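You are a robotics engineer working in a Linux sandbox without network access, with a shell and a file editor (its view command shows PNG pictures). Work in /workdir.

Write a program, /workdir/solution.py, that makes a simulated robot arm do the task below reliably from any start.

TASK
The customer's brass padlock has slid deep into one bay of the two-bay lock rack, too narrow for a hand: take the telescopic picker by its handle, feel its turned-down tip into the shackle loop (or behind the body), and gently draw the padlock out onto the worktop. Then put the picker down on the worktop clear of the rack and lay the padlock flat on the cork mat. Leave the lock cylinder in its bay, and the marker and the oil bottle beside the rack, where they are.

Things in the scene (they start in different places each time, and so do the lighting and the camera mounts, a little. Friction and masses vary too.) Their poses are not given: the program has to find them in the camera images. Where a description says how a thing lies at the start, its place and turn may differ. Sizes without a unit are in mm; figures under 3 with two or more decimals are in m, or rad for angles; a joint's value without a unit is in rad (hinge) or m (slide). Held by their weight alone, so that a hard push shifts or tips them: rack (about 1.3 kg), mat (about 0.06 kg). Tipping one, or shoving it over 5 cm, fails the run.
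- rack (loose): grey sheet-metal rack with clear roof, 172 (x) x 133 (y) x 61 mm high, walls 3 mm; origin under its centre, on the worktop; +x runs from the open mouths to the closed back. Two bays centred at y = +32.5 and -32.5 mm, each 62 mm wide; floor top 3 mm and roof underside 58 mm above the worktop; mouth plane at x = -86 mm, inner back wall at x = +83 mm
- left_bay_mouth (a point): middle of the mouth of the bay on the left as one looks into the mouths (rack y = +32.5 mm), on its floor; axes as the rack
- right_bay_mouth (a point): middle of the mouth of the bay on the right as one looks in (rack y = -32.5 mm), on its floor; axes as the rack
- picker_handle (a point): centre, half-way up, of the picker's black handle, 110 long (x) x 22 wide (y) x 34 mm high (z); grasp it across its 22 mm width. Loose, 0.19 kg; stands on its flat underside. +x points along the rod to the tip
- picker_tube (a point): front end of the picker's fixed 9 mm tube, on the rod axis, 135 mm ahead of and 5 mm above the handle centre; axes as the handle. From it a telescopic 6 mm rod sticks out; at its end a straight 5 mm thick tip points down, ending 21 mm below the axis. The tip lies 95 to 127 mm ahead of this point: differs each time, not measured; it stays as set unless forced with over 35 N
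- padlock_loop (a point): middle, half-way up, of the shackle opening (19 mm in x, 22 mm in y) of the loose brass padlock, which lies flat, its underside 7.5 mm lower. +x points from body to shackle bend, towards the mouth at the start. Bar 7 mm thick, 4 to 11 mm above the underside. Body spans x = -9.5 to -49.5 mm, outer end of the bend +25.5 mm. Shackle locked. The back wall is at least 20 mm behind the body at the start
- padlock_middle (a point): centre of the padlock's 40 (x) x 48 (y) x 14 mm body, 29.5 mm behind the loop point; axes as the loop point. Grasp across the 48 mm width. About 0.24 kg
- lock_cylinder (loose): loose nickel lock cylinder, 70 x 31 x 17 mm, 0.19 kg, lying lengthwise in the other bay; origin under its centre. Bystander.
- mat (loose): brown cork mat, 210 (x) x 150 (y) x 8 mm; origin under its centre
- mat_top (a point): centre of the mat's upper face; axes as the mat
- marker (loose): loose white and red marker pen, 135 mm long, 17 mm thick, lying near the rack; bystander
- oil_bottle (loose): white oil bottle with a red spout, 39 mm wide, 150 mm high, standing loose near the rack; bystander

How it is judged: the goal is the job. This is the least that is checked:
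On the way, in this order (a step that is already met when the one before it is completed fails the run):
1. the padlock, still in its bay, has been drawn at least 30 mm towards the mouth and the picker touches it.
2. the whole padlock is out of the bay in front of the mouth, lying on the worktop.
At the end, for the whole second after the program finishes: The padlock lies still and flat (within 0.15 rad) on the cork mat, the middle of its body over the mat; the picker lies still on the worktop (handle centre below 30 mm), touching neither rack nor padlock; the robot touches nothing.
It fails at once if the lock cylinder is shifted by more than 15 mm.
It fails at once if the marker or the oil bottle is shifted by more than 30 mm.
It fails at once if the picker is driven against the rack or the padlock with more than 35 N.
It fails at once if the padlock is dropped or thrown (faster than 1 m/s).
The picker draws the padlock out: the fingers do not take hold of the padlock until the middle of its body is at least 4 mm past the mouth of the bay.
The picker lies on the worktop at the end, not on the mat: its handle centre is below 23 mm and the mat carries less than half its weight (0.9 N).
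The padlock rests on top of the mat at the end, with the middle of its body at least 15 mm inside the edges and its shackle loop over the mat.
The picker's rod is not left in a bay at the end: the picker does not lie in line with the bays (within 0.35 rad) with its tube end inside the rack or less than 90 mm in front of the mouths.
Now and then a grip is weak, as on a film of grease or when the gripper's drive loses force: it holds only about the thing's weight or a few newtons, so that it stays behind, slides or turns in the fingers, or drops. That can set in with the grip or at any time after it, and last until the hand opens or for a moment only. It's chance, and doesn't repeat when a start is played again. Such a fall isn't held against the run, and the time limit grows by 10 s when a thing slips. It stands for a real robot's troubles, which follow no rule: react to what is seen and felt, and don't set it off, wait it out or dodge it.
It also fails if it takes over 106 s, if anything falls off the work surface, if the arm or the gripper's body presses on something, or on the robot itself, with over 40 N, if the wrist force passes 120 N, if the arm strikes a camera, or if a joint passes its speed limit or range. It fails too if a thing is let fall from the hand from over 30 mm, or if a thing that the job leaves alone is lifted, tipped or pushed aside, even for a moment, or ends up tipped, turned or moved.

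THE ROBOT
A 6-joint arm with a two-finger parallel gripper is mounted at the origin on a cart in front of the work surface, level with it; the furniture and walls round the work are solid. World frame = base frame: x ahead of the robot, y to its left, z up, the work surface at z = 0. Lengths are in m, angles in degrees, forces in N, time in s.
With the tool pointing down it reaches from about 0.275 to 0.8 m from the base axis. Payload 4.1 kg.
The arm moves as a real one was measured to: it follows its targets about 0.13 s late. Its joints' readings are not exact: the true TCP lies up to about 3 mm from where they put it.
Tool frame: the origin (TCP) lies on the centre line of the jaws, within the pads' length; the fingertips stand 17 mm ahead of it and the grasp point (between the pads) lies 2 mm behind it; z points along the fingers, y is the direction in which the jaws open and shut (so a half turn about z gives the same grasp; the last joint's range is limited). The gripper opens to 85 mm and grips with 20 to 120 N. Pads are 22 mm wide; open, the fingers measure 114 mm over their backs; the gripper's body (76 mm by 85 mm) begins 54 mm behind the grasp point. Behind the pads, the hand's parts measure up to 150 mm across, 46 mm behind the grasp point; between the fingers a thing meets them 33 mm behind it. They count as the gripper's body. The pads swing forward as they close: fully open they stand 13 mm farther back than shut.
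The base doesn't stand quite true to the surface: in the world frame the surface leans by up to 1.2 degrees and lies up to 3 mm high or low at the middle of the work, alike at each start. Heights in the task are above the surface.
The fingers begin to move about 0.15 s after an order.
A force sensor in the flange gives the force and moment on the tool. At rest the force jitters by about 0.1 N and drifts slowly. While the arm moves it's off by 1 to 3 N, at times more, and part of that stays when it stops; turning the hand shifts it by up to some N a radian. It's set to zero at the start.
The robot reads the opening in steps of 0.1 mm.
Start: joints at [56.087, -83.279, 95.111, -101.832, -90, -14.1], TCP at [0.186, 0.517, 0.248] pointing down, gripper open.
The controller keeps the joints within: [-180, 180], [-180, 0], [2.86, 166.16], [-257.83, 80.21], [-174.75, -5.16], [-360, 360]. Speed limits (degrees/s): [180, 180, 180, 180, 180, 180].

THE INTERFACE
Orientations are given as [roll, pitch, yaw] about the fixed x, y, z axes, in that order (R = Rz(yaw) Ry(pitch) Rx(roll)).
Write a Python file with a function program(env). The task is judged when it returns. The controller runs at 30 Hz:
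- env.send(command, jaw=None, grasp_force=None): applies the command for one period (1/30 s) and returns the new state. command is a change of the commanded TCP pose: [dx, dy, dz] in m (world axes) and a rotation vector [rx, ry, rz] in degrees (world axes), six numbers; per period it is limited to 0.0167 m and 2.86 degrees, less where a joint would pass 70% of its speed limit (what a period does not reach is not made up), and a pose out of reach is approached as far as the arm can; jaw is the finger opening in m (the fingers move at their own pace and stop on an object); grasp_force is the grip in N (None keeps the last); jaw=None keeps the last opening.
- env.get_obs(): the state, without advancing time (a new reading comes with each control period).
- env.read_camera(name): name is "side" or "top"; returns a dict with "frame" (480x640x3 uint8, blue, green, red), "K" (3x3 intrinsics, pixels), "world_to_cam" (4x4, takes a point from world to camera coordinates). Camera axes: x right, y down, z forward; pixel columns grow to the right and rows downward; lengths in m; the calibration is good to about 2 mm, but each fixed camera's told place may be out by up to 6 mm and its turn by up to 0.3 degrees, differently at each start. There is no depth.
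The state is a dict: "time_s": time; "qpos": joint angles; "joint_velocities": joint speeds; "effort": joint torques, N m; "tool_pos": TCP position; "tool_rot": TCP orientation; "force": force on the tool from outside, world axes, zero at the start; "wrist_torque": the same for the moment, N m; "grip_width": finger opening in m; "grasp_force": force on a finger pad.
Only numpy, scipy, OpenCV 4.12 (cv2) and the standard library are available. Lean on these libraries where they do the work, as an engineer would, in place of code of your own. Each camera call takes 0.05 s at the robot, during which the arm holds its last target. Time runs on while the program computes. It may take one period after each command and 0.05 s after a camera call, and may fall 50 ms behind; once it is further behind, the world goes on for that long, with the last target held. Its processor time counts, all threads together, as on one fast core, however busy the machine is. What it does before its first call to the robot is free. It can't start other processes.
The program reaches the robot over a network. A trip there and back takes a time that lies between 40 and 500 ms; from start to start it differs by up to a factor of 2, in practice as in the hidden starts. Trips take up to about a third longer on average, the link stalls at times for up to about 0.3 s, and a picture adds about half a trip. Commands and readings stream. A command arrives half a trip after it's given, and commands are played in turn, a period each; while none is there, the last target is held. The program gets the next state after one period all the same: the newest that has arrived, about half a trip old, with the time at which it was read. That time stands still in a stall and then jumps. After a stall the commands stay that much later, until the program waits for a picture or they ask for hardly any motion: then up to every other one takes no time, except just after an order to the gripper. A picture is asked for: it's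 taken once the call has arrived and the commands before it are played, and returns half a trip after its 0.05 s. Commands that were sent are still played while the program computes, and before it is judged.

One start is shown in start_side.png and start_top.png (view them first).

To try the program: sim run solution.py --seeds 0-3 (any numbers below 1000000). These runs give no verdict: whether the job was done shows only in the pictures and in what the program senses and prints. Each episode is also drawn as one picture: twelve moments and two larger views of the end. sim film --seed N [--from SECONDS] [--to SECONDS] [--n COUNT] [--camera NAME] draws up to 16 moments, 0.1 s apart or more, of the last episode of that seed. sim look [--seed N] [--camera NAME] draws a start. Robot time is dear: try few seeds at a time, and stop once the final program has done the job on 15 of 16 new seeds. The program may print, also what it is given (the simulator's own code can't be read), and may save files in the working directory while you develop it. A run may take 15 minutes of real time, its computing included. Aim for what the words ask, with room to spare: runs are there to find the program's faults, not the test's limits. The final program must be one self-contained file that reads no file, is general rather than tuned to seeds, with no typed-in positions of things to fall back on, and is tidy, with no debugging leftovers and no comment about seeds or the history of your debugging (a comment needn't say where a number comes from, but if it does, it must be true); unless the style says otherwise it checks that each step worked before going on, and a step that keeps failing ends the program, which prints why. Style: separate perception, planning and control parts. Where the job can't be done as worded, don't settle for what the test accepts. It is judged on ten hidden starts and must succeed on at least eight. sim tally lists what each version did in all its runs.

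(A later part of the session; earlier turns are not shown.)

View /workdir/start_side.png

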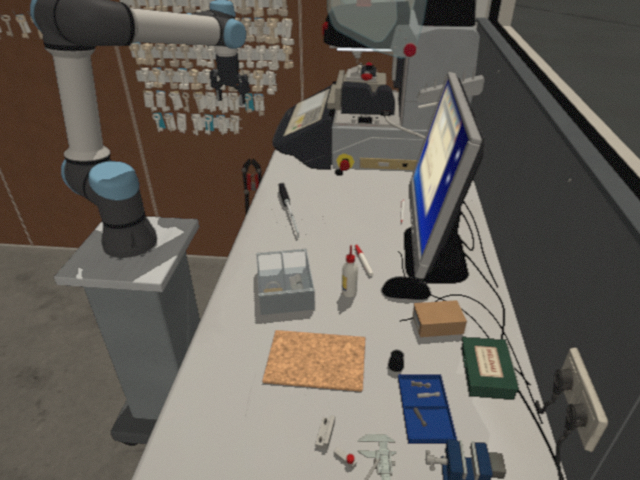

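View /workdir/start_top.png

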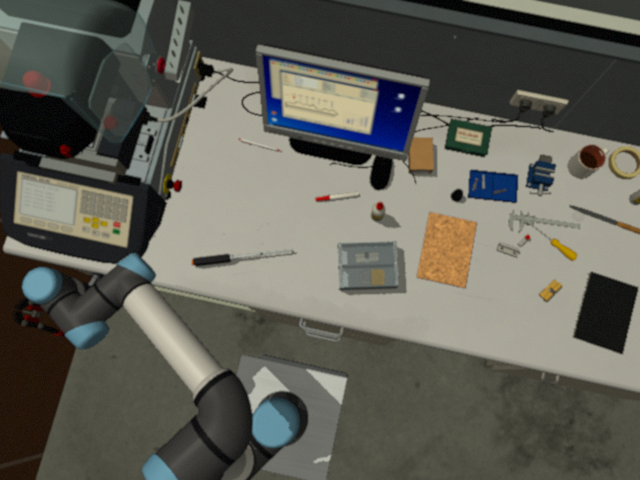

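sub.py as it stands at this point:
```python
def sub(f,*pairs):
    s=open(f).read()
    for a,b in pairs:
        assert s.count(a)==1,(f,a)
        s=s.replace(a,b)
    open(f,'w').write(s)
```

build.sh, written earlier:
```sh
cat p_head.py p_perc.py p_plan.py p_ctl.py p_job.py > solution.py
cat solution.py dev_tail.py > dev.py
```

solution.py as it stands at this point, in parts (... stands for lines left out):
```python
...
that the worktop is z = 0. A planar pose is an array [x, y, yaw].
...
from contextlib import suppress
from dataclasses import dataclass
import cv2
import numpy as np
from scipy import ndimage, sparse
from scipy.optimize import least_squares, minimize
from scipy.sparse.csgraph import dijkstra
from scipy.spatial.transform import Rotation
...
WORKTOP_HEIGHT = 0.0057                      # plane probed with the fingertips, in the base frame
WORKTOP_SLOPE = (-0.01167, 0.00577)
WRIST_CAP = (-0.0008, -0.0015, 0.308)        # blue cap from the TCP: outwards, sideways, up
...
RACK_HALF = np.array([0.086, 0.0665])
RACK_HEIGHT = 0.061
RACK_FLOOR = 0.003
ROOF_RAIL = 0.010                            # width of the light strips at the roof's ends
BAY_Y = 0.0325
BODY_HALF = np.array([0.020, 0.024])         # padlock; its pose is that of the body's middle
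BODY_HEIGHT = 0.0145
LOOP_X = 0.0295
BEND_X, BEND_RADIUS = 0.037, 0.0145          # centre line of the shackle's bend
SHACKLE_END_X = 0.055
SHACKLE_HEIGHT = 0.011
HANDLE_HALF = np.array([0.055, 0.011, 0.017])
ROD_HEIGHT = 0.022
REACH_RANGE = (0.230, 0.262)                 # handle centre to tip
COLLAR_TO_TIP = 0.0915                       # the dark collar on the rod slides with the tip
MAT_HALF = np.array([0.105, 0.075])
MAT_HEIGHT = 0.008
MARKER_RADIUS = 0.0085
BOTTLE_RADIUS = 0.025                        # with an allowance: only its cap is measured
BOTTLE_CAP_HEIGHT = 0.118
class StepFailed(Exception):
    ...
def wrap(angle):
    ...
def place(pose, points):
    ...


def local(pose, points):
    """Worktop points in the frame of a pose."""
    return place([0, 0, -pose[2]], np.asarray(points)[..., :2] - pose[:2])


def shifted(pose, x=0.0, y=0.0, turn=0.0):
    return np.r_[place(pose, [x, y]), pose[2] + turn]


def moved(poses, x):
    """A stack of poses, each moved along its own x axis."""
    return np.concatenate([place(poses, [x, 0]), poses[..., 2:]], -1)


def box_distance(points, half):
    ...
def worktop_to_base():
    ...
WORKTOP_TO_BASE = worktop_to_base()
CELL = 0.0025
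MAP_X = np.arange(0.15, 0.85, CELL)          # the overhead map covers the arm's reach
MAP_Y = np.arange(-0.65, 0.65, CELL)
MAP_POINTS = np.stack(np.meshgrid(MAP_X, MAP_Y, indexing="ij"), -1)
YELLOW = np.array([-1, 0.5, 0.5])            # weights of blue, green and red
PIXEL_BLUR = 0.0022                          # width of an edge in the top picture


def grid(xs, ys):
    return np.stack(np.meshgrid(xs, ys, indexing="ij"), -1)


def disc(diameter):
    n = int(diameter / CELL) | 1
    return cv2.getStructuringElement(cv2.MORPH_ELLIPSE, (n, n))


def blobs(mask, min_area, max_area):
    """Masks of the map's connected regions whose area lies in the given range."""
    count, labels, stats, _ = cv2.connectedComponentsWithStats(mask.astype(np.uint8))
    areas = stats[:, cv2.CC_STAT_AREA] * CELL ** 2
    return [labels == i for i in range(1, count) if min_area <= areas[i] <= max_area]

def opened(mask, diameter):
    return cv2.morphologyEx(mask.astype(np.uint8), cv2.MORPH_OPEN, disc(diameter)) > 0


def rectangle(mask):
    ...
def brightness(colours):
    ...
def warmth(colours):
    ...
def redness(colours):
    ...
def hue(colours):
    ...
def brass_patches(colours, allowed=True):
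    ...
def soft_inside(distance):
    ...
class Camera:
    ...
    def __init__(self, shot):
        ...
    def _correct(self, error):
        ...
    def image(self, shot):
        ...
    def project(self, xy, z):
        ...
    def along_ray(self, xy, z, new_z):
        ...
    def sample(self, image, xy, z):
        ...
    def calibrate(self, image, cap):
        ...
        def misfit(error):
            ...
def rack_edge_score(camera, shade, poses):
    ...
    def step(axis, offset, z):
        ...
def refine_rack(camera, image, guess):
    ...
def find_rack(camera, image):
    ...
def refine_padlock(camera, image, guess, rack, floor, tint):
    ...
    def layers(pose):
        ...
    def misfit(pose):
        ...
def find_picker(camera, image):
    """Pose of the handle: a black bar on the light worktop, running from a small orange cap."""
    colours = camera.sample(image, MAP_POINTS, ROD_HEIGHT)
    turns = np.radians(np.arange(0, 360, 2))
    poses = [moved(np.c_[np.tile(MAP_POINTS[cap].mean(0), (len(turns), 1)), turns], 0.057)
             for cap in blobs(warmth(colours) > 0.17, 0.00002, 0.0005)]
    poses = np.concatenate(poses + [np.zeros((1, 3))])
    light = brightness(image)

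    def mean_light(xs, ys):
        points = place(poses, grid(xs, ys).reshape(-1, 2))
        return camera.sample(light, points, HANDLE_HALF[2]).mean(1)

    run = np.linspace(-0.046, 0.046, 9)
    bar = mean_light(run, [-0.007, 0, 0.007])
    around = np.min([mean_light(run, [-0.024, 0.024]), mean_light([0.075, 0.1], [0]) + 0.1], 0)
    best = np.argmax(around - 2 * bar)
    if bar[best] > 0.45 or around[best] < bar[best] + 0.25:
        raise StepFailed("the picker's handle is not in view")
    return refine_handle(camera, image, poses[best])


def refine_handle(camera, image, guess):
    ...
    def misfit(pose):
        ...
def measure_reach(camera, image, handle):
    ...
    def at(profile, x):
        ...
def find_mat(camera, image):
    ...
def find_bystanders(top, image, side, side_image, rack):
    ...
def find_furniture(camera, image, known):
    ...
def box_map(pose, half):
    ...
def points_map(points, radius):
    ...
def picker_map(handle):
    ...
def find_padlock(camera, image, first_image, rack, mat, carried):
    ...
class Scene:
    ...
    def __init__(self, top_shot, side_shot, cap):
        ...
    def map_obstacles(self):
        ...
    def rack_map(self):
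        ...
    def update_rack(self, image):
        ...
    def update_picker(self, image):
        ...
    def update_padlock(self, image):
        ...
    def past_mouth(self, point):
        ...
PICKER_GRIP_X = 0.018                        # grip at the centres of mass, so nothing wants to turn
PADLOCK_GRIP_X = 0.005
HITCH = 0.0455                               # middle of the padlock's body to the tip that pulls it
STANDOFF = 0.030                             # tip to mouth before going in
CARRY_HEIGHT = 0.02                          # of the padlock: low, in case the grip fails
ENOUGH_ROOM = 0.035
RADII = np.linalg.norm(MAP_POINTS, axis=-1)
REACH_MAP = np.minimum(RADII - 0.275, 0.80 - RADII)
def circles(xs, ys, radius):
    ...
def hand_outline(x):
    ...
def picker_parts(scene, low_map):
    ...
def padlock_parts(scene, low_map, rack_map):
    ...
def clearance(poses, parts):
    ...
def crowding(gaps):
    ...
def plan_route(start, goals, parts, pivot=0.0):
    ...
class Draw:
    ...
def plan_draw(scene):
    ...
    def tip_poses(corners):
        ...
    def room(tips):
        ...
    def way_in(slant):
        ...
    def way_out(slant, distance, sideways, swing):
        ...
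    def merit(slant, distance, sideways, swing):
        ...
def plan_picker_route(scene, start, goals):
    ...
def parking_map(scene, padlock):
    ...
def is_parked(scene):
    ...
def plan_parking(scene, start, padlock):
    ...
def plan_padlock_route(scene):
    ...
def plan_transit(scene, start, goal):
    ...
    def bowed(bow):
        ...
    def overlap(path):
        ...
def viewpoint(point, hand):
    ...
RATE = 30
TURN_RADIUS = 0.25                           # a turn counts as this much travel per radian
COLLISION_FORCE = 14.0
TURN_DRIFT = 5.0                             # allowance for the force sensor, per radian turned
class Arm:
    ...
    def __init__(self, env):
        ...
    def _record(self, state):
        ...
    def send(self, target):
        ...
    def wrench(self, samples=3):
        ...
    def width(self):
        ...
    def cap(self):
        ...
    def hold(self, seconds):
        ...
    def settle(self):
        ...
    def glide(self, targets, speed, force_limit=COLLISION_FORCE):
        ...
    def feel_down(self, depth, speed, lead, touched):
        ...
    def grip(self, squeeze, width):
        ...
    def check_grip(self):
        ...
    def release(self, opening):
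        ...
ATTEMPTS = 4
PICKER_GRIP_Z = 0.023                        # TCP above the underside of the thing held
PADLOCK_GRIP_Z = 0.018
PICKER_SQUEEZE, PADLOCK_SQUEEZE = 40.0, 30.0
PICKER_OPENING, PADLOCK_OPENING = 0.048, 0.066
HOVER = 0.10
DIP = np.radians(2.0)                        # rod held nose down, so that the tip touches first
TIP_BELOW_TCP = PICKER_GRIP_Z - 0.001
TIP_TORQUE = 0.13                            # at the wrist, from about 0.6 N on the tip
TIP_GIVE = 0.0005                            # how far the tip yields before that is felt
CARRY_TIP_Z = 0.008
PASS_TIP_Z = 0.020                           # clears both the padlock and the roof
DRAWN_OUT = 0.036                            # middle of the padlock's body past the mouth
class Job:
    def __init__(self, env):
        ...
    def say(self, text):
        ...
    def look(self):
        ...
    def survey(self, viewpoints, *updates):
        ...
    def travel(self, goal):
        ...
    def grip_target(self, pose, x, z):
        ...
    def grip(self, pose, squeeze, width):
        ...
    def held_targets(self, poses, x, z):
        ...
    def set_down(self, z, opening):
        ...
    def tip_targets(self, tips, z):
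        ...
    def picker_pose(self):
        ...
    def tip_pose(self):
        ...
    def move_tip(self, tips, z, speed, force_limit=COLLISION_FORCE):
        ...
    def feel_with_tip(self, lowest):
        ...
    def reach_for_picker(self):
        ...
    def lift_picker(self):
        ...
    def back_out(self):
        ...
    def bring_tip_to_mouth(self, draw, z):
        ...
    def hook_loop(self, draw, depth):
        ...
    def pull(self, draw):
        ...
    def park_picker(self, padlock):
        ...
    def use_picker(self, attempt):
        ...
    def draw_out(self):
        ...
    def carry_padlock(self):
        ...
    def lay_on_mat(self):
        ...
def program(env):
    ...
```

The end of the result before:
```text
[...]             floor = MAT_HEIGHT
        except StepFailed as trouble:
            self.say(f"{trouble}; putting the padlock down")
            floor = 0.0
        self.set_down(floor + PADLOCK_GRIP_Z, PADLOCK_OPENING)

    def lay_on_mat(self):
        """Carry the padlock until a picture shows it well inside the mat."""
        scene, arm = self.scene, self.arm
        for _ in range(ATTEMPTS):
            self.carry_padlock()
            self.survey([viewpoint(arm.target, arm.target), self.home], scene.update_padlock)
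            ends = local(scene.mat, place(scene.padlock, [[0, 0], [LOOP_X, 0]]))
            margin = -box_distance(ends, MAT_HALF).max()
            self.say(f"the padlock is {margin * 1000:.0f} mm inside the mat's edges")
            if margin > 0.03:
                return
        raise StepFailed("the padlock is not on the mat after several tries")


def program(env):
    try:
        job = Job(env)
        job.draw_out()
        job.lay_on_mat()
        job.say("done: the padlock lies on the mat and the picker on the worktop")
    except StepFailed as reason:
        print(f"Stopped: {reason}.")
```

```bash
cd /workdir; python3 - <<'E'
from sub import sub
sub('p_perc.py',
('''    poses = [moved(np.c_[np.tile(MAP_POINTS[cap].mean(0), (len(turns), 1)), turns], 0.057)
             for cap in blobs(warmth(colours) > 0.17, 0.00002, 0.0005)]
    poses = np.concatenate(poses + [np.zeros((1, 3))])
''','''    caps = [MAP_POINTS[cap].mean(0) for cap in blobs(warmth(colours) > 0.17, 0.00002, 0.0005)]
    if not caps:
        raise StepFailed("the picker's orange cap is not in view")
    poses = moved(np.c_[np.repeat(caps, len(turns), 0), np.tile(turns, len(caps))], 0.057)
'''),
('''def disc(diameter):
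    n = int(diameter / CELL) | 1
    return cv2.getStructuringElement(cv2.MORPH_ELLIPSE, (n, n))


''',''),
('''    return cv2.morphologyEx(mask.astype(np.uint8), cv2.MORPH_OPEN, disc(diameter)) > 0
''','''    """The mask without its parts narrower than the diameter."""
    disc = cv2.getStructuringElement(cv2.MORPH_ELLIPSE, (int(diameter / CELL) | 1,) * 2)
    return cv2.morphologyEx(mask.astype(np.uint8), cv2.MORPH_OPEN, disc) > 0
'''))
sub('p_head.py',('''def shifted(pose, x=0.0, y=0.0, turn=0.0):
    return np.r_[place(pose, [x, y]), pose[2] + turn]


''',''),('''    """A stack of poses, each moved along its own x axis."""
''','''    """A pose, or each of a stack of poses, moved along its own x axis."""
    poses = np.asarray(poses, float)
'''))
E
sed -i 's/shifted(/moved(/g' p_*.py t3.py; sh build.sh; python3 -m pyflakes solution.py; awk 'length>100' solution.py; sed -n 340,835p solution.py | head -c 29000
```

```bash
cd /workdir; sim run solution.py --seeds 1000-1007
```

```text
    seen = brightness(camera.sample(image, xy, z))
    black = np.percentile(seen, 15)
    clip = black + 0.25
    lean = -0.7 * z * local(guess, camera.eye) / camera.eye[2]
    half = HANDLE_HALF[:2] + [lean[0], abs(lean[1])]

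    def misfit(pose):
        cover = soft_inside(box_distance(local(pose, xy), half))
        return (np.minimum(1 - (1 - black) * cover, clip) - np.minimum(seen, clip)).ravel()

    return least_squares(misfit, guess, x_scale=[0.001, 0.001, 0.02], max_nfev=15).x


def measure_reach(camera, image, handle):
    """Distance from the handle's centre to the tip, from the rod's collar and the rod's end."""
    xs, ys = np.arange(0.12, 0.29, 0.0005), np.arange(-0.016, 0.0161, 0.001)
    strip = brightness(camera.sample(image, place(handle, grid(xs, ys)), ROD_HEIGHT))
    reaches = np.arange(REACH_RANGE[0] - 0.002, REACH_RANGE[1] + 0.002, 0.0005)

    def at(profile, x):
        return np.interp(x, xs, profile)

    spots = []
    for row in strip.T[np.abs(ys) < 0.0045]:
        collar = reaches - COLLAR_TO_TIP
        spots.append((at(row, collar - 0.007) + at(row, collar + 0.007)) / 2 - at(row, collar))
    rod = np.abs(strip - np.median(strip[-30:]))[:, np.abs(ys) < 0.006].mean(1)
    ends = at(rod, reaches - 0.001) - at(rod, reaches + 0.006)
    return reaches[np.argmax(np.mean(spots, 0) + ends)]


def find_mat(camera, image):
    colours = camera.sample(image, MAP_POINTS, MAT_HEIGHT)
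    for sheet in blobs(opened(warmth(colours) > 0.2, 0.03), 0.024, 0.04):
        pose, length, width = rectangle(sheet)
        if np.abs([length, width] - 2 * MAT_HALF).max() < 0.025:
            return pose
    raise StepFailed("the cork mat is not in view")


def find_bystanders(top, image, side, side_image, rack):
    """The bottle's axis and points along the marker, both found from their red caps."""
    z = MARKER_RADIUS
    near = np.linalg.norm(MAP_POINTS - rack[:2], axis=-1) < 0.38
    red = opened((redness(top.sample(image, MAP_POINTS, z)) > 0.3) & near, 0.008)
    bottles, markers = [], []
    for cap in blobs(red, 0.0002, 0.0025):
        middle = MAP_POINTS[cap].mean(0)
        heights = np.linspace(0.10, 0.135, 8)[:, None]
        ray = top.along_ray(middle, z, heights)[:, None] + np.outer([-0.008, 0, 0.008], [1, 0])
        if redness(side.sample(side_image, ray, heights)).max() > 0.2:
            bottles.append(top.along_ray(middle, z, BOTTLE_CAP_HEIGHT))
            continue
        turns = np.add.outer([0, np.pi], np.radians(np.arange(-12, 13, 2))).ravel()
        poses = rectangle(cap)[0] + np.outer(turns, [0, 0, 1])
        run = np.linspace(0.035, 0.10, 12)
        left, barrel, right = (top.sample(image, place(poses, grid(run, [y])[:, 0]), z).mean((1, 2))
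                               for y in (-0.011, 0, 0.011))
        marker = poses[np.argmax(2 * barrel - left - right)]
        markers.extend(place(marker, np.outer(np.linspace(-0.016, 0.106, 14), [1, 0])))
    return bottles, markers


def find_furniture(camera, image, known):
    """The x of the worktop's front edge, and a map of the dark or coloured things not yet known."""
    colours = camera.sample(image, MAP_POINTS, 0.0)
    bare = opened((brightness(colours) > 0.7) & (np.abs(warmth(colours)) < 0.15), 0.03)
    worktop = max(blobs(bare, 0.0, np.inf), key=np.sum)
    edge = np.median(MAP_X[worktop.argmax(0)][worktop.any(0)])
    solid = (brightness(colours) < 0.3) | (np.abs(warmth(colours)) > 0.3)
    return edge, opened(solid & ~known & (MAP_POINTS[..., 0] > edge + 0.02), 0.008)


def box_map(pose, half):
    return box_distance(local(pose, MAP_POINTS), half)


def points_map(points, radius):
    gaps = [np.linalg.norm(MAP_POINTS - p, axis=-1) for p in points]
    return np.min(gaps + [np.ones(MAP_POINTS.shape[:2])], 0) - radius


def picker_map(handle):
    rod = box_map(moved(handle, 0.16), [0.105, 0.005])
    return np.minimum(box_map(handle, HANDLE_HALF[:2] + [0.006, 0]), rod)


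def find_padlock(camera, image, first_image, rack, mat, carried):
    """Pose of the padlock's body and the height it lies at.

    Seen within the rack's outline it is in its bay, or on the roof once it has been `carried`.
    """
    colours, before = (camera.sample(cv2.GaussianBlur(i, (0, 0), 0.8), MAP_POINTS, BODY_HEIGHT)
                       for i in (image, first_image))
    new = (warmth(before) < 0.15) | (hue(colours) < hue(before) - 0.055)
    under_roof = box_map(rack, RACK_HALF) < 0.012                # where brass looks pale
    patches = brass_patches(colours, new & (warmth(colours) > 0.2) | under_roof)
    if not patches:
        raise StepFailed("the padlock is not in view")
    guess = rectangle(patches[0])[0]
    if not carried and box_distance(local(rack, guess), RACK_HALF) < 0.012:
        guess[2] = rack[2] + np.pi
        return refine_padlock(camera, image, guess, rack, RACK_FLOOR, YELLOW), RACK_FLOOR

    floor = MAT_HEIGHT if box_distance(local(mat, guess), MAT_HALF) < 0 else 0.0
    raised = camera.along_ray(guess[:2], BODY_HEIGHT, BODY_HEIGHT + RACK_HEIGHT)
    if carried and box_distance(local(rack, raised), RACK_HALF) < 0:
        floor, guess[:2] = RACK_HEIGHT, raised
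    turns = guess + np.outer(np.arange(4) * np.pi / 2, [0, 0, 1])
    arc = np.linspace(-1.2, 1.2, 12)
    bends = place(turns, np.c_[BEND_X + BEND_RADIUS * np.cos(arc), BEND_RADIUS * np.sin(arc)])
    new_detail = np.minimum(*(np.abs(i - cv2.GaussianBlur(i, (0, 0), 2)).sum(-1)
                              for i in (image, image - first_image)))
    guess = turns[camera.sample(new_detail, bends, floor + SHACKLE_HEIGHT).mean(1).argmax()]
    tint, from_mat = YELLOW, box_map(mat, MAT_HALF)
    if from_mat[patches[0]].min() < 0.04:                        # a tint blind to grey and cork
        cork = np.median(hue(before)[from_mat < -0.01])
        tint = np.array([-cork, 1, cork - 1])
    return refine_padlock(camera, image, guess, rack, floor, tint), floor


class Scene:
    """Where the things are, and maps of the distance to each kind of obstacle."""

    def __init__(self, top_shot, side_shot, cap):
        self.camera = Camera(top_shot)
        self.first_image = image = self.camera.image(top_shot)
        self.camera.calibrate(image, cap)
        side = Camera(side_shot)
        self.side = (side, side.image(side_shot))
        self.rack = find_rack(self.camera, image)
        self.padlock = self.padlock_floor = self.picker = self.reach = None
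        self.padlock_carried = False
        self.map_obstacles()

    def map_obstacles(self):
        """Measure what stays put in the first picture, with the camera as calibrated by now."""
        camera, image = self.camera, self.first_image
        self.mat = find_mat(camera, image)
        bottles, markers = find_bystanders(camera, image, *self.side, self.rack)
        bottle = points_map(bottles, BOTTLE_RADIUS)
        marker = points_map(markers, MARKER_RADIUS)
        self.mat_map = box_map(self.mat, MAT_HALF)
        known = ((self.rack_map() < 0.06) | (self.mat_map < 0.015)
                 | (bottle < 0.04) | (marker < 0.01))
        if self.picker is not None:
            known |= picker_map(self.picker) < 0.02
        edge, furniture = find_furniture(camera, image, known)
        self.tall_map = np.minimum(ndimage.distance_transform_edt(~furniture) * CELL - 0.01, bottle)
        self.low_map = np.minimum(self.tall_map, marker)
        self.edge_map = MAP_POINTS[..., 0] - edge

    def rack_map(self):
        return box_map(self.rack, RACK_HALF)

    def update_rack(self, image):
        self.rack = refine_rack(self.camera, image, self.rack)

    def update_picker(self, image):
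        self.picker = find_picker(self.camera, image)
        if self.reach is None:
            self.reach = measure_reach(self.camera, image, self.picker)

    def update_padlock(self, image):
        self.padlock, self.padlock_floor = find_padlock(
            self.camera, image, self.first_image, self.rack, self.mat, self.padlock_carried)

    def past_mouth(self, point):
        """How far a point lies in front of the rack's mouths."""
        return -RACK_HALF[0] - local(self.rack, point)[..., 0]


# ------------------------------------------------------------------------------------------------
# Planning
# ------------------------------------------------------------------------------------------------

PICKER_GRIP_X = 0.018                        # grip at the centres of mass, so nothing wants to turn
PADLOCK_GRIP_X = 0.005
HITCH = 0.0455                               # middle of the padlock's body to the tip that pulls it
STANDOFF = 0.030                             # tip to mouth before going in
CARRY_HEIGHT = 0.02                          # of the padlock: low, in case the grip fails
ENOUGH_ROOM = 0.035
RADII = np.linalg.norm(MAP_POINTS, axis=-1)
REACH_MAP = np.minimum(RADII - 0.275, 0.80 - RADII)


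def circles(xs, ys, radius):
    return np.array([(x, y, radius) for x in xs for y in ys])


def hand_outline(x):
    """The gripper's body and knuckles, holding a thing at x."""
    return np.r_[circles([x], [0], 0.046), circles([x], [-0.05, 0.05], 0.023)]


def picker_parts(scene, low_map):
    """Pairs of an outline, made of circles, and the map of what that outline must keep off."""
    body = np.r_[circles(np.linspace(-0.05, 0.045, 5), [0], 0.015),
                 circles(np.linspace(0.07, scene.reach, 9), [0], 0.006),
                 circles([PICKER_GRIP_X], [-0.025, 0.025], 0.016)]
    return [(body, low_map), (hand_outline(PICKER_GRIP_X), scene.tall_map),
            (circles([PICKER_GRIP_X], [0], 0.012), np.minimum(scene.edge_map, REACH_MAP))]


def padlock_parts(scene, low_map, rack_map):
    """The same for the padlock, with room for the opened hand should it have to grip it again."""
    body = np.r_[circles([0], [0], 0.03), circles([0.037], [0], 0.018),
                 circles([PADLOCK_GRIP_X], [-0.034, 0.034], 0.016)]
    return [(body, np.minimum(low_map, rack_map)), (hand_outline(PADLOCK_GRIP_X), scene.tall_map),
            (circles([PADLOCK_GRIP_X], [-0.045, 0, 0.045], 0.02), rack_map),
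            (circles([0], [0], 0.025), np.minimum(scene.edge_map, REACH_MAP + 0.025))]


def clearance(poses, parts):
    """The smallest gap between the outlines and their obstacles, for each of a stack of poses."""
    gaps = []
    for outline, distances in parts:
        cells = np.rint((place(poses, outline[:, :2]) - MAP_POINTS[0, 0]) / CELL).astype(int)
        cells = np.clip(cells, 0, np.array(distances.shape) - 1)
        gaps.append((distances[cells[..., 0], cells[..., 1]] - outline[:, 2]).min(-1))
    return np.min(gaps, 0)


def crowding(gaps):
    """Cost of a step of a path that passes obstacles with these gaps."""
    return 1 + (np.maximum(ENOUGH_ROOM - gaps, 0) / 0.007) ** 2 + 1000 * (gaps < 0)


def plan_route(start, goals, parts, pivot=0.0):
    """Roomy, short path of poses to one of the goals, and the smallest gap along it.

    A lattice search, then straightened. The thing turns about the point `pivot` on its x axis.
    """
    step, turn = 0.02, np.radians(12)
    start, goals = moved(start, pivot), moved(np.atleast_2d(goals), pivot)
    goals[:, 2] = start[2] + wrap(goals[:, 2] - start[2])
    goals = np.r_[goals, goals - np.outer(np.sign(goals[:, 2] - start[2]), [0, 0, 2 * np.pi])]
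    goals = goals[np.abs(goals[:, 2] - start[2]) < 19 * turn]
    ends = np.r_[goals, [start]]
    spacing = np.array([step, step, turn])
    low = np.floor((ends.min(0) - [0.26, 0.12, 1.6] - start) / spacing)
    high = np.ceil((ends.max(0) + [0.26, 0.12, 1.6] - start) / spacing)
    low[2], high[2] = max(low[2], -19), min(high[2], 19)
    shape = (high - low + 1).astype(int)
    nodes = start + (np.indices(shape).reshape(3, -1).T + low) * spacing
    gaps = clearance(moved(nodes, -pivot), parts)
    costs = crowding(gaps)
    index = np.arange(len(nodes)).reshape(shape)
    links = [(index[:-1], index[1:], 1.0), (index[:, :-1], index[:, 1:], 1.0),
             (index[:-1, :-1], index[1:, 1:], 1.41), (index[:-1, 1:], index[1:, :-1], 1.41),
             (index[..., :-1], index[..., 1:], 1.5)]
    a, b = (np.concatenate([link[i].ravel() for link in links]) for i in (0, 1))
    lengths = np.concatenate([np.full(link[0].size, link[2]) for link in links])
    graph = sparse.csr_matrix((lengths * (costs[a] + costs[b]), (a, b)), shape=(len(nodes),) * 2)
    end_nodes = index[tuple((np.rint((ends - start) / spacing) - low).astype(int).T)]
    totals, parents = dijkstra(graph, False, end_nodes[-1], return_predecessors=True)
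    best = totals[end_nodes[:-1]].argmin()
    chain = [end_nodes[best]]
    while parents[chain[-1]] >= 0:
        chain.append(parents[chain[-1]])
    corners = np.r_[nodes[chain[::-1]], [goals[best]]]
    room = np.minimum(clearance(moved(corners, -pivot), parts), ENOUGH_ROOM)

    path, i = [], 0
    while i < len(corners) - 1:
        for j in range(len(corners) - 1, i, -1):
            line = moved(np.linspace(corners[i], corners[j], 40), -pivot)
            gaps, span = clearance(line, parts), room[i:j + 1]
            if (gaps.min() > span.min() - 0.003
                    and crowding(gaps).mean() < crowding(span).mean() + 0.5):
                break
        path.extend(line)
        i = j
    path = np.array(path)
    return path, clearance(path, parts).min()


@dataclass
class Draw:
    """A way into the bay and out again, as poses of the picker's tip."""
    entry: np.ndarray
    loop: np.ndarray
    pull: np.ndarray


def plan_draw(scene):
    """Choose the slant of the rod and the end of the pull that leave the hand the most room."""
    rack, mouth = scene.rack, -RACK_HALF[0]
    loop = local(rack, place(scene.padlock, [LOOP_X, 0]))
    bay = np.copysign(BAY_Y, local(rack, scene.padlock)[1])
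    picker = picker_parts(scene, scene.low_map)
    padlock = padlock_parts(scene, scene.low_map, scene.rack_map())

    def tip_poses(corners):
        corners = np.array(corners)
        dense = np.concatenate([np.linspace(a, b, 12) for a, b in zip(corners, corners[1:])])
        return np.c_[place(rack, dense[:, :2]), dense[:, 2] + rack[2]]

    def room(tips):
        return min(clearance(moved(tips, -scene.reach), picker).min(), ENOUGH_ROOM)

    def way_in(slant):
        return tip_poses([(min(mouth - STANDOFF, loop[0] - 0.04), loop[1], slant), (*loop, slant)])

    def way_out(slant, distance, sideways, swing):
        clear = min(mouth - HITCH - BODY_HALF[0], loop[0] - 0.025)
        return tip_poses([(*loop, slant), (min(mouth, loop[0] - 0.02), bay, slant),
                          (clear, bay, (slant + swing) / 2),
                          (clear - distance, bay + sideways, swing)])

    def merit(slant, distance, sideways, swing):
        tips = way_out(slant, distance, sideways, swing)
        body = scene.padlock[:2]
        for tip in tips[:, :2]:                                  # the padlock trails the tip
            heading = np.arctan2(*(tip - body)[::-1])
            body = place([*tip, heading], [-HITCH, 0])
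        grasp_room = clearance(np.r_[body, heading][None], padlock)[0]
        return (min(room(tips), grasp_room)
                - 0.03 * distance - 0.06 * abs(sideways) - 0.008 * abs(swing - slant))

    slants = np.radians(np.arange(-12, 13, 3))
    off_centre = np.abs(loop[1] - bay - (loop[0] - mouth) * np.tan(slants))  # the rod at the mouth
    slants = slants[off_centre <= max(0.02, off_centre.min())]
    slant = max(slants, key=lambda s: room(way_in(s)) - 0.02 * abs(s))
    options = [(slant, distance, sideways, swing) for distance in (0.03, 0.045, 0.065)
               for sideways in (-0.035, -0.018, 0, 0.018, 0.035)
               for swing in slant + np.radians(np.arange(-30, 31, 10))]
    inwards, pull = way_in(slant), way_out(*max(options, key=lambda o: merit(*o)))
    if min(room(inwards), room(pull)) < 0:
        raise StepFailed("there is no room for the hand in front of the bay")
    return Draw(inwards[0], inwards[-1], pull)


def plan_picker_route(scene, start, goals):
    """Path for the picker, carried just above the worktop."""
    obstacles = np.min([scene.low_map, scene.mat_map, scene.rack_map()], 0)
    parts = picker_parts(scene, obstacles)
    path, gap = plan_route(start, goals, parts, pivot=0.09)
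    if gap < min(0, clearance(path[:1], parts)[0] - 0.003):
        raise StepFailed("there is no clear way for the picker")
    return path


def parking_map(scene, padlock):
    """What the parked picker must keep off: all things, the edge and the padlock's way."""
    return np.min([scene.low_map, scene.mat_map, scene.edge_map,
                   points_map([padlock[:2]], 0.065), scene.past_mouth(MAP_POINTS) - 0.08], 0)


def is_parked(scene):
    outline = picker_parts(scene, parking_map(scene, scene.padlock))[:1]
    return clearance(scene.picker[None], outline)[0] > -0.005


def plan_parking(scene, start, padlock):
    """Path to a near, roomy place for the picker that leaves a lane in front of the mouths."""
    offsets = np.stack(np.meshgrid(np.arange(-0.24, 0.25, 0.02), np.arange(-0.14, 0.21, 0.02),
                                   np.radians(np.arange(-84, 85, 12))), -1).reshape(-1, 3)
    poses = start + offsets
    room = np.minimum(clearance(poses, picker_parts(scene, parking_map(scene, padlock))), 0.028)
    lane = np.minimum(scene.past_mouth(place(poses, [scene.reach, 0])), 0.15)
    travel = np.linalg.norm(offsets * [1, 1, 0.15], axis=1)
    return plan_picker_route(scene, start, poses[np.argmax(room + 0.25 * lane - 0.04 * travel)])


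def plan_padlock_route(scene):
    """Path to the middle of the mat and the height to carry at: low if there is a way round."""
    goals = np.array([[*scene.mat[:2], yaw] for yaw in np.radians(np.arange(0, 360, 12))])
    ways = [(RACK_HEIGHT + CARRY_HEIGHT, padlock_parts(scene, scene.tall_map, scene.tall_map))]
    if scene.padlock_floor < RACK_HEIGHT:
        low_map = np.minimum(scene.low_map, picker_map(scene.picker))
        ways.insert(0, (CARRY_HEIGHT, padlock_parts(scene, low_map, scene.rack_map())))
        if clearance(scene.padlock[None], ways[0][1][:3])[0] < -0.02:
            raise StepFailed("there is no room for the fingers beside the padlock")
    for height, parts in ways:
        path, gap = plan_route(scene.padlock, moved(goals, -0.012), parts)
        if gap > min(0.004, clearance(path[:1], parts)[0] - 0.005):
            return path, height
    raise StepFailed("there is no clear way to the mat")


def plan_transit(scene, start, goal):
    """Targets for the empty hand: up, across and down.

    The way across bows towards the base to avoid tall things, and clears the bottle if near one.
    """
    line = np.linspace(start, goal, 30)
    radii = np.linalg.norm(line[:, :2], axis=1)

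    def bowed(bow):
        path = line.copy()
        new_radii = np.maximum(radii - bow * np.sin(np.linspace(0, np.pi, len(line))), 0.32)
        path[:, :2] *= (new_radii / radii)[:, None]
        return path

    def overlap(path):
        return np.maximum(-clearance(path[:, :3], [(circles([0], [0], 0.085), scene.tall_map)]), 0)

    across = bowed(min((0, 0.04, 0.08, 0.12), key=lambda b: overlap(bowed(b)).mean() + 0.01 * b))
    across[:, 2] = np.maximum(across[:, 2], 0.19 if overlap(across).any() else 0.10)
    return np.r_[across, [goal]]


def viewpoint(point, hand):
    """A target from which the arm hides neither the point nor anything to the left of it."""
    azimuth = np.arctan2(point[1], point[0]) - np.radians(20)
    return np.r_[place([0, 0, azimuth], [0.36, 0]), 0.15, hand[3], 0]


# ------------------------------------------------------------------------------------------------
# Control
# ------------------------------------------------------------------------------------------------

RATE = 30
TURN_RADIUS = 0.25                           # a turn counts as this much travel per radian
COLLISION_FORCE = 14.0
TURN_DRIFT = 5.0                             # allowance for the force sensor, per radian turned


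class Arm:
    """Moves the TCP through targets [x, y, z, yaw, pitch], with the tool pointing down."""

    def __init__(self, env):
        self.env = env
        self.jaw = self.squeeze = self.held_width = None
        self.history = []
        self._record(env.get_obs())
        self.target = np.r_[self.position, np.radians(self.state["tool_rot"][2]), 0.0]
        self.sent = (np.array(self.state["tool_pos"]),
                     Rotation.from_euler("xyz", self.state["tool_rot"], degrees=True))

    def _record(self, state):
        self.state = state
        self.position = (state["tool_pos"] - WORKTOP_TO_BASE[:3, 3]) @ WORKTOP_TO_BASE[:3, :3]
        self.history.append(np.r_[state["force"], state["wrist_torque"]])

    def send(self, target):
        position = WORKTOP_TO_BASE[:3] @ np.r_[target[:3], 1]
        rotation = (Rotation.from_matrix(WORKTOP_TO_BASE[:3, :3])
                    * Rotation.from_euler("xyz", [np.pi, target[4], target[3]]))
        turn = (rotation * self.sent[1].inv()).as_rotvec(degrees=True)
        command = np.r_[position - self.sent[0], turn]
        self.target, self.sent = np.array(target), (position, rotation)
        self._record(self.env.send(command, jaw=self.jaw, grasp_force=self.squeeze))

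    def wrench(self, samples=3):
        return np.mean(self.history[-samples:], 0)

    def width(self):
        return self.state["grip_width"]

    def cap(self):
        """Where the blue cap on the wrist is."""
        azimuth = np.radians(self.state["qpos"][0])
        axis = Rotation.from_euler("xyz", self.state["tool_rot"], degrees=True).apply([0, 0, 1])
        return (self.position + np.r_[place([0, 0, azimuth], WRIST_CAP[:2]), 0]
                - WRIST_CAP[2] * axis @ WORKTOP_TO_BASE[:3, :3])

    def hold(self, seconds):
        for _ in range(round(seconds * RATE)):
            self.send(self.target)

    def settle(self):
        """Wait until the readings show the arm at rest on its target."""
        for _ in range(2 * RATE):
            self.send(self.target)
            if (np.linalg.norm(self.position - self.target[:3]) < 0.0004
                    and np.abs(self.state["joint_velocities"]).max() < 1.0):
                return
        if np.linalg.norm(self.position - self.target[:3]) > 0.003:
            raise StepFailed("the arm did not reach its target")

    def glide(self, targets, speed, force_limit=COLLISION_FORCE):
        """Follow a path with rounded corners. Back off from a collision; stop on a lost grip."""
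        path = np.vstack([self.target, targets])
        steps = np.linalg.norm(np.diff(path, axis=0) * [1, 1, 1, TURN_RADIUS, TURN_RADIUS], axis=1)
        run = np.r_[0, np.cumsum(steps + 1e-9)]
        ticks = np.linspace(0, run[-1], int(np.ceil(run[-1] / speed * RATE)) + 1)
        ramp = np.hanning(int(7 + 25 * speed))
        ticks = np.pad(ticks, len(ramp) - 2, mode="edge")
        smooth = [np.convolve(np.interp(ticks, run, c), ramp / ramp.sum(), "valid") for c in path.T]
        smooth, rest = np.transpose(smooth), self.wrench(6)
        for i, target in enumerate(smooth):
            self.send(target)
            drift = TURN_DRIFT * min(abs(target[3] - path[0, 3]), 2)
            if np.linalg.norm((self.wrench() - rest)[:3]) > force_limit + drift:
                self.glide(smooth[max(i - 20, 0):i + 1][::-1], speed, force_limit=np.inf)
                raise StepFailed("the hand met something")
            self.check_grip()

    def feel_down(self, depth, speed, lead, touched):
        """Lower the hand until `touched(change in wrench)`; the TCP's height then, or None.

        The target never runs more than `lead` ahead of the newest reading, which bounds the
        overshoot however slow the link is. After a touch the hand goes back to where it was felt.
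        """
```

```text
seed 1000: ran (49.84 s, 0.74 s of it while the program computed)
  peaks (forces smoothed over 0.04 s; joint_speed as a share of its limit): {'wrist_N': 6.2, 'joint_speed': 0.32}
  printed:
     17.1 s  the tip is in the loop
     33.7 s  the padlock is 51 mm past the mouth, the picker is put aside
     48.2 s  the padlock is 59 mm inside the mat's edges
     48.2 s  done: the padlock lies on the mat and the picker on the worktop
seed 1001: ran (42.9 s, 0.88 s of it while the program computed)
  peaks (forces smoothed over 0.04 s; joint_speed as a share of its limit): {'wrist_N': 9.78, 'joint_speed': 0.35}
  printed:
     14.2 s  the tip is in the loop
     27.6 s  the padlock is 64 mm past the mouth, the picker is put aside
     41.3 s  the padlock is 57 mm inside the mat's edges
     41.3 s  done: the padlock lies on the mat and the picker on the worktop
seed 1002: ran (53.39 s, 0.99 s of it while the program computed)
  peaks (forces smoothed over 0.04 s; joint_speed as a share of its limit): {'wrist_N': 62.21, 'joint_speed': 0.3}
  printed:
     15.8 s  the tip is in the loop
     30.3 s  the padlock is 62 mm past the mouth, the picker is put aside
     35.1 s  the grip is lost (opening 41 mm); putting the padlock down
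     35.1 s  the grip is lost (opening 41 mm); letting go
     38.0 s  the padlock is -299 mm inside the mat's edges
     51.8 s  the padlock is 60 mm inside the mat's edges
     51.8 s  done: the padlock lies on the mat and the picker on the worktop
seed 1003: ran (51.27 s, 0.67 s of it while the program computed)
  peaks (forces smoothed over 0.04 s; joint_speed as a share of its limit): {'wrist_N': 6.12, 'joint_speed': 0.37}
  printed:
     17.2 s  the tip is in the loop
     33.3 s  the padlock is 83 mm past the mouth, the picker is put aside
     49.5 s  the padlock is 70 mm inside the mat's edges
     49.5 s  done: the padlock lies on the mat and the picker on the worktop
seed 1004: ran (47.35 s, 0.68 s of it while the program computed)
  peaks (forces smoothed over 0.04 s; joint_speed as a share of its limit): {'wrist_N': 7.26, 'joint_speed': 0.32}
  printed:
     15.3 s  the tip is in the loop
     30.3 s  the padlock is 71 mm past the mouth, the picker is put aside
     45.7 s  the padlock is 59 mm inside the mat's edges
     45.7 s  done: the padlock lies on the mat and the picker on the worktop
seed 1005: ran (56.54 s, 0.8 s of it while the program computed)
  peaks (forces smoothed over 0.04 s; joint_speed as a share of its limit): {'wrist_N': 9.58, 'joint_speed': 0.44}
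  printed:
      9.9 s  the grip is lost (opening 18 mm); putting the picker down
      9.9 s  the grip is lost (opening 18 mm); letting go
     14.2 s  the padlock is -122 mm past the mouth, the picker is not put aside
     26.6 s  the tip is in the loop
     40.3 s  the padlock is 65 mm past the mouth, the picker is put aside
     55.0 s  the padlock is 67 mm inside the mat's edges
     55.0 s  done: the padlock lies on the mat and the picker on the worktop
seed 1006: ran (47.3 s, 0.78 s of it while the program computed)
  peaks (forces smoothed over 0.04 s; joint_speed as a share of its limit): {'wrist_N': 8.45, 'joint_speed': 0.4}
  printed:
     15.4 s  the tip is in the loop
     29.8 s  the padlock is 66 mm past the mouth, the picker is put aside
     45.6 s  the padlock is 72 mm inside the mat's edges
     45.6 s  done: the padlock lies on the mat and the picker on the worktop
seed 1007: ran (52.92 s, 0.79 s of it while the program computed)
  peaks (forces smoothed over 0.04 s; joint_speed as a share of its limit): {'wrist_N': 5.77, 'joint_speed': 0.3}
  printed:
     17.7 s  the tip is in the loop
     33.6 s  the padlock is 65 mm past the mouth, the picker is put aside
     51.2 s  the padlock is 71 mm inside the mat's edges
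     51.2 s  done: the padlock lies on the mat and the picker on the worktop
seed 1000 drawn, picture: /workdir/pics/film_40_1000.png
seed 1001 drawn, picture: /workdir/pics/film_40_1001.png
seed 1002 drawn, picture: /workdir/pics/film_40_1002.png
seed 1003 drawn, picture: /workdir/pics/film_40_1003.png
seed 1004 drawn, picture: /workdir/pics/film_40_1004.png
seed 1005 drawn, picture: /workdir/pics/film_40_1005.png
seed 1006 drawn, picture: /workdir/pics/film_40_1006.png
seed 1007 drawn, picture: /workdir/pics/film_40_1007.png
8 run
```

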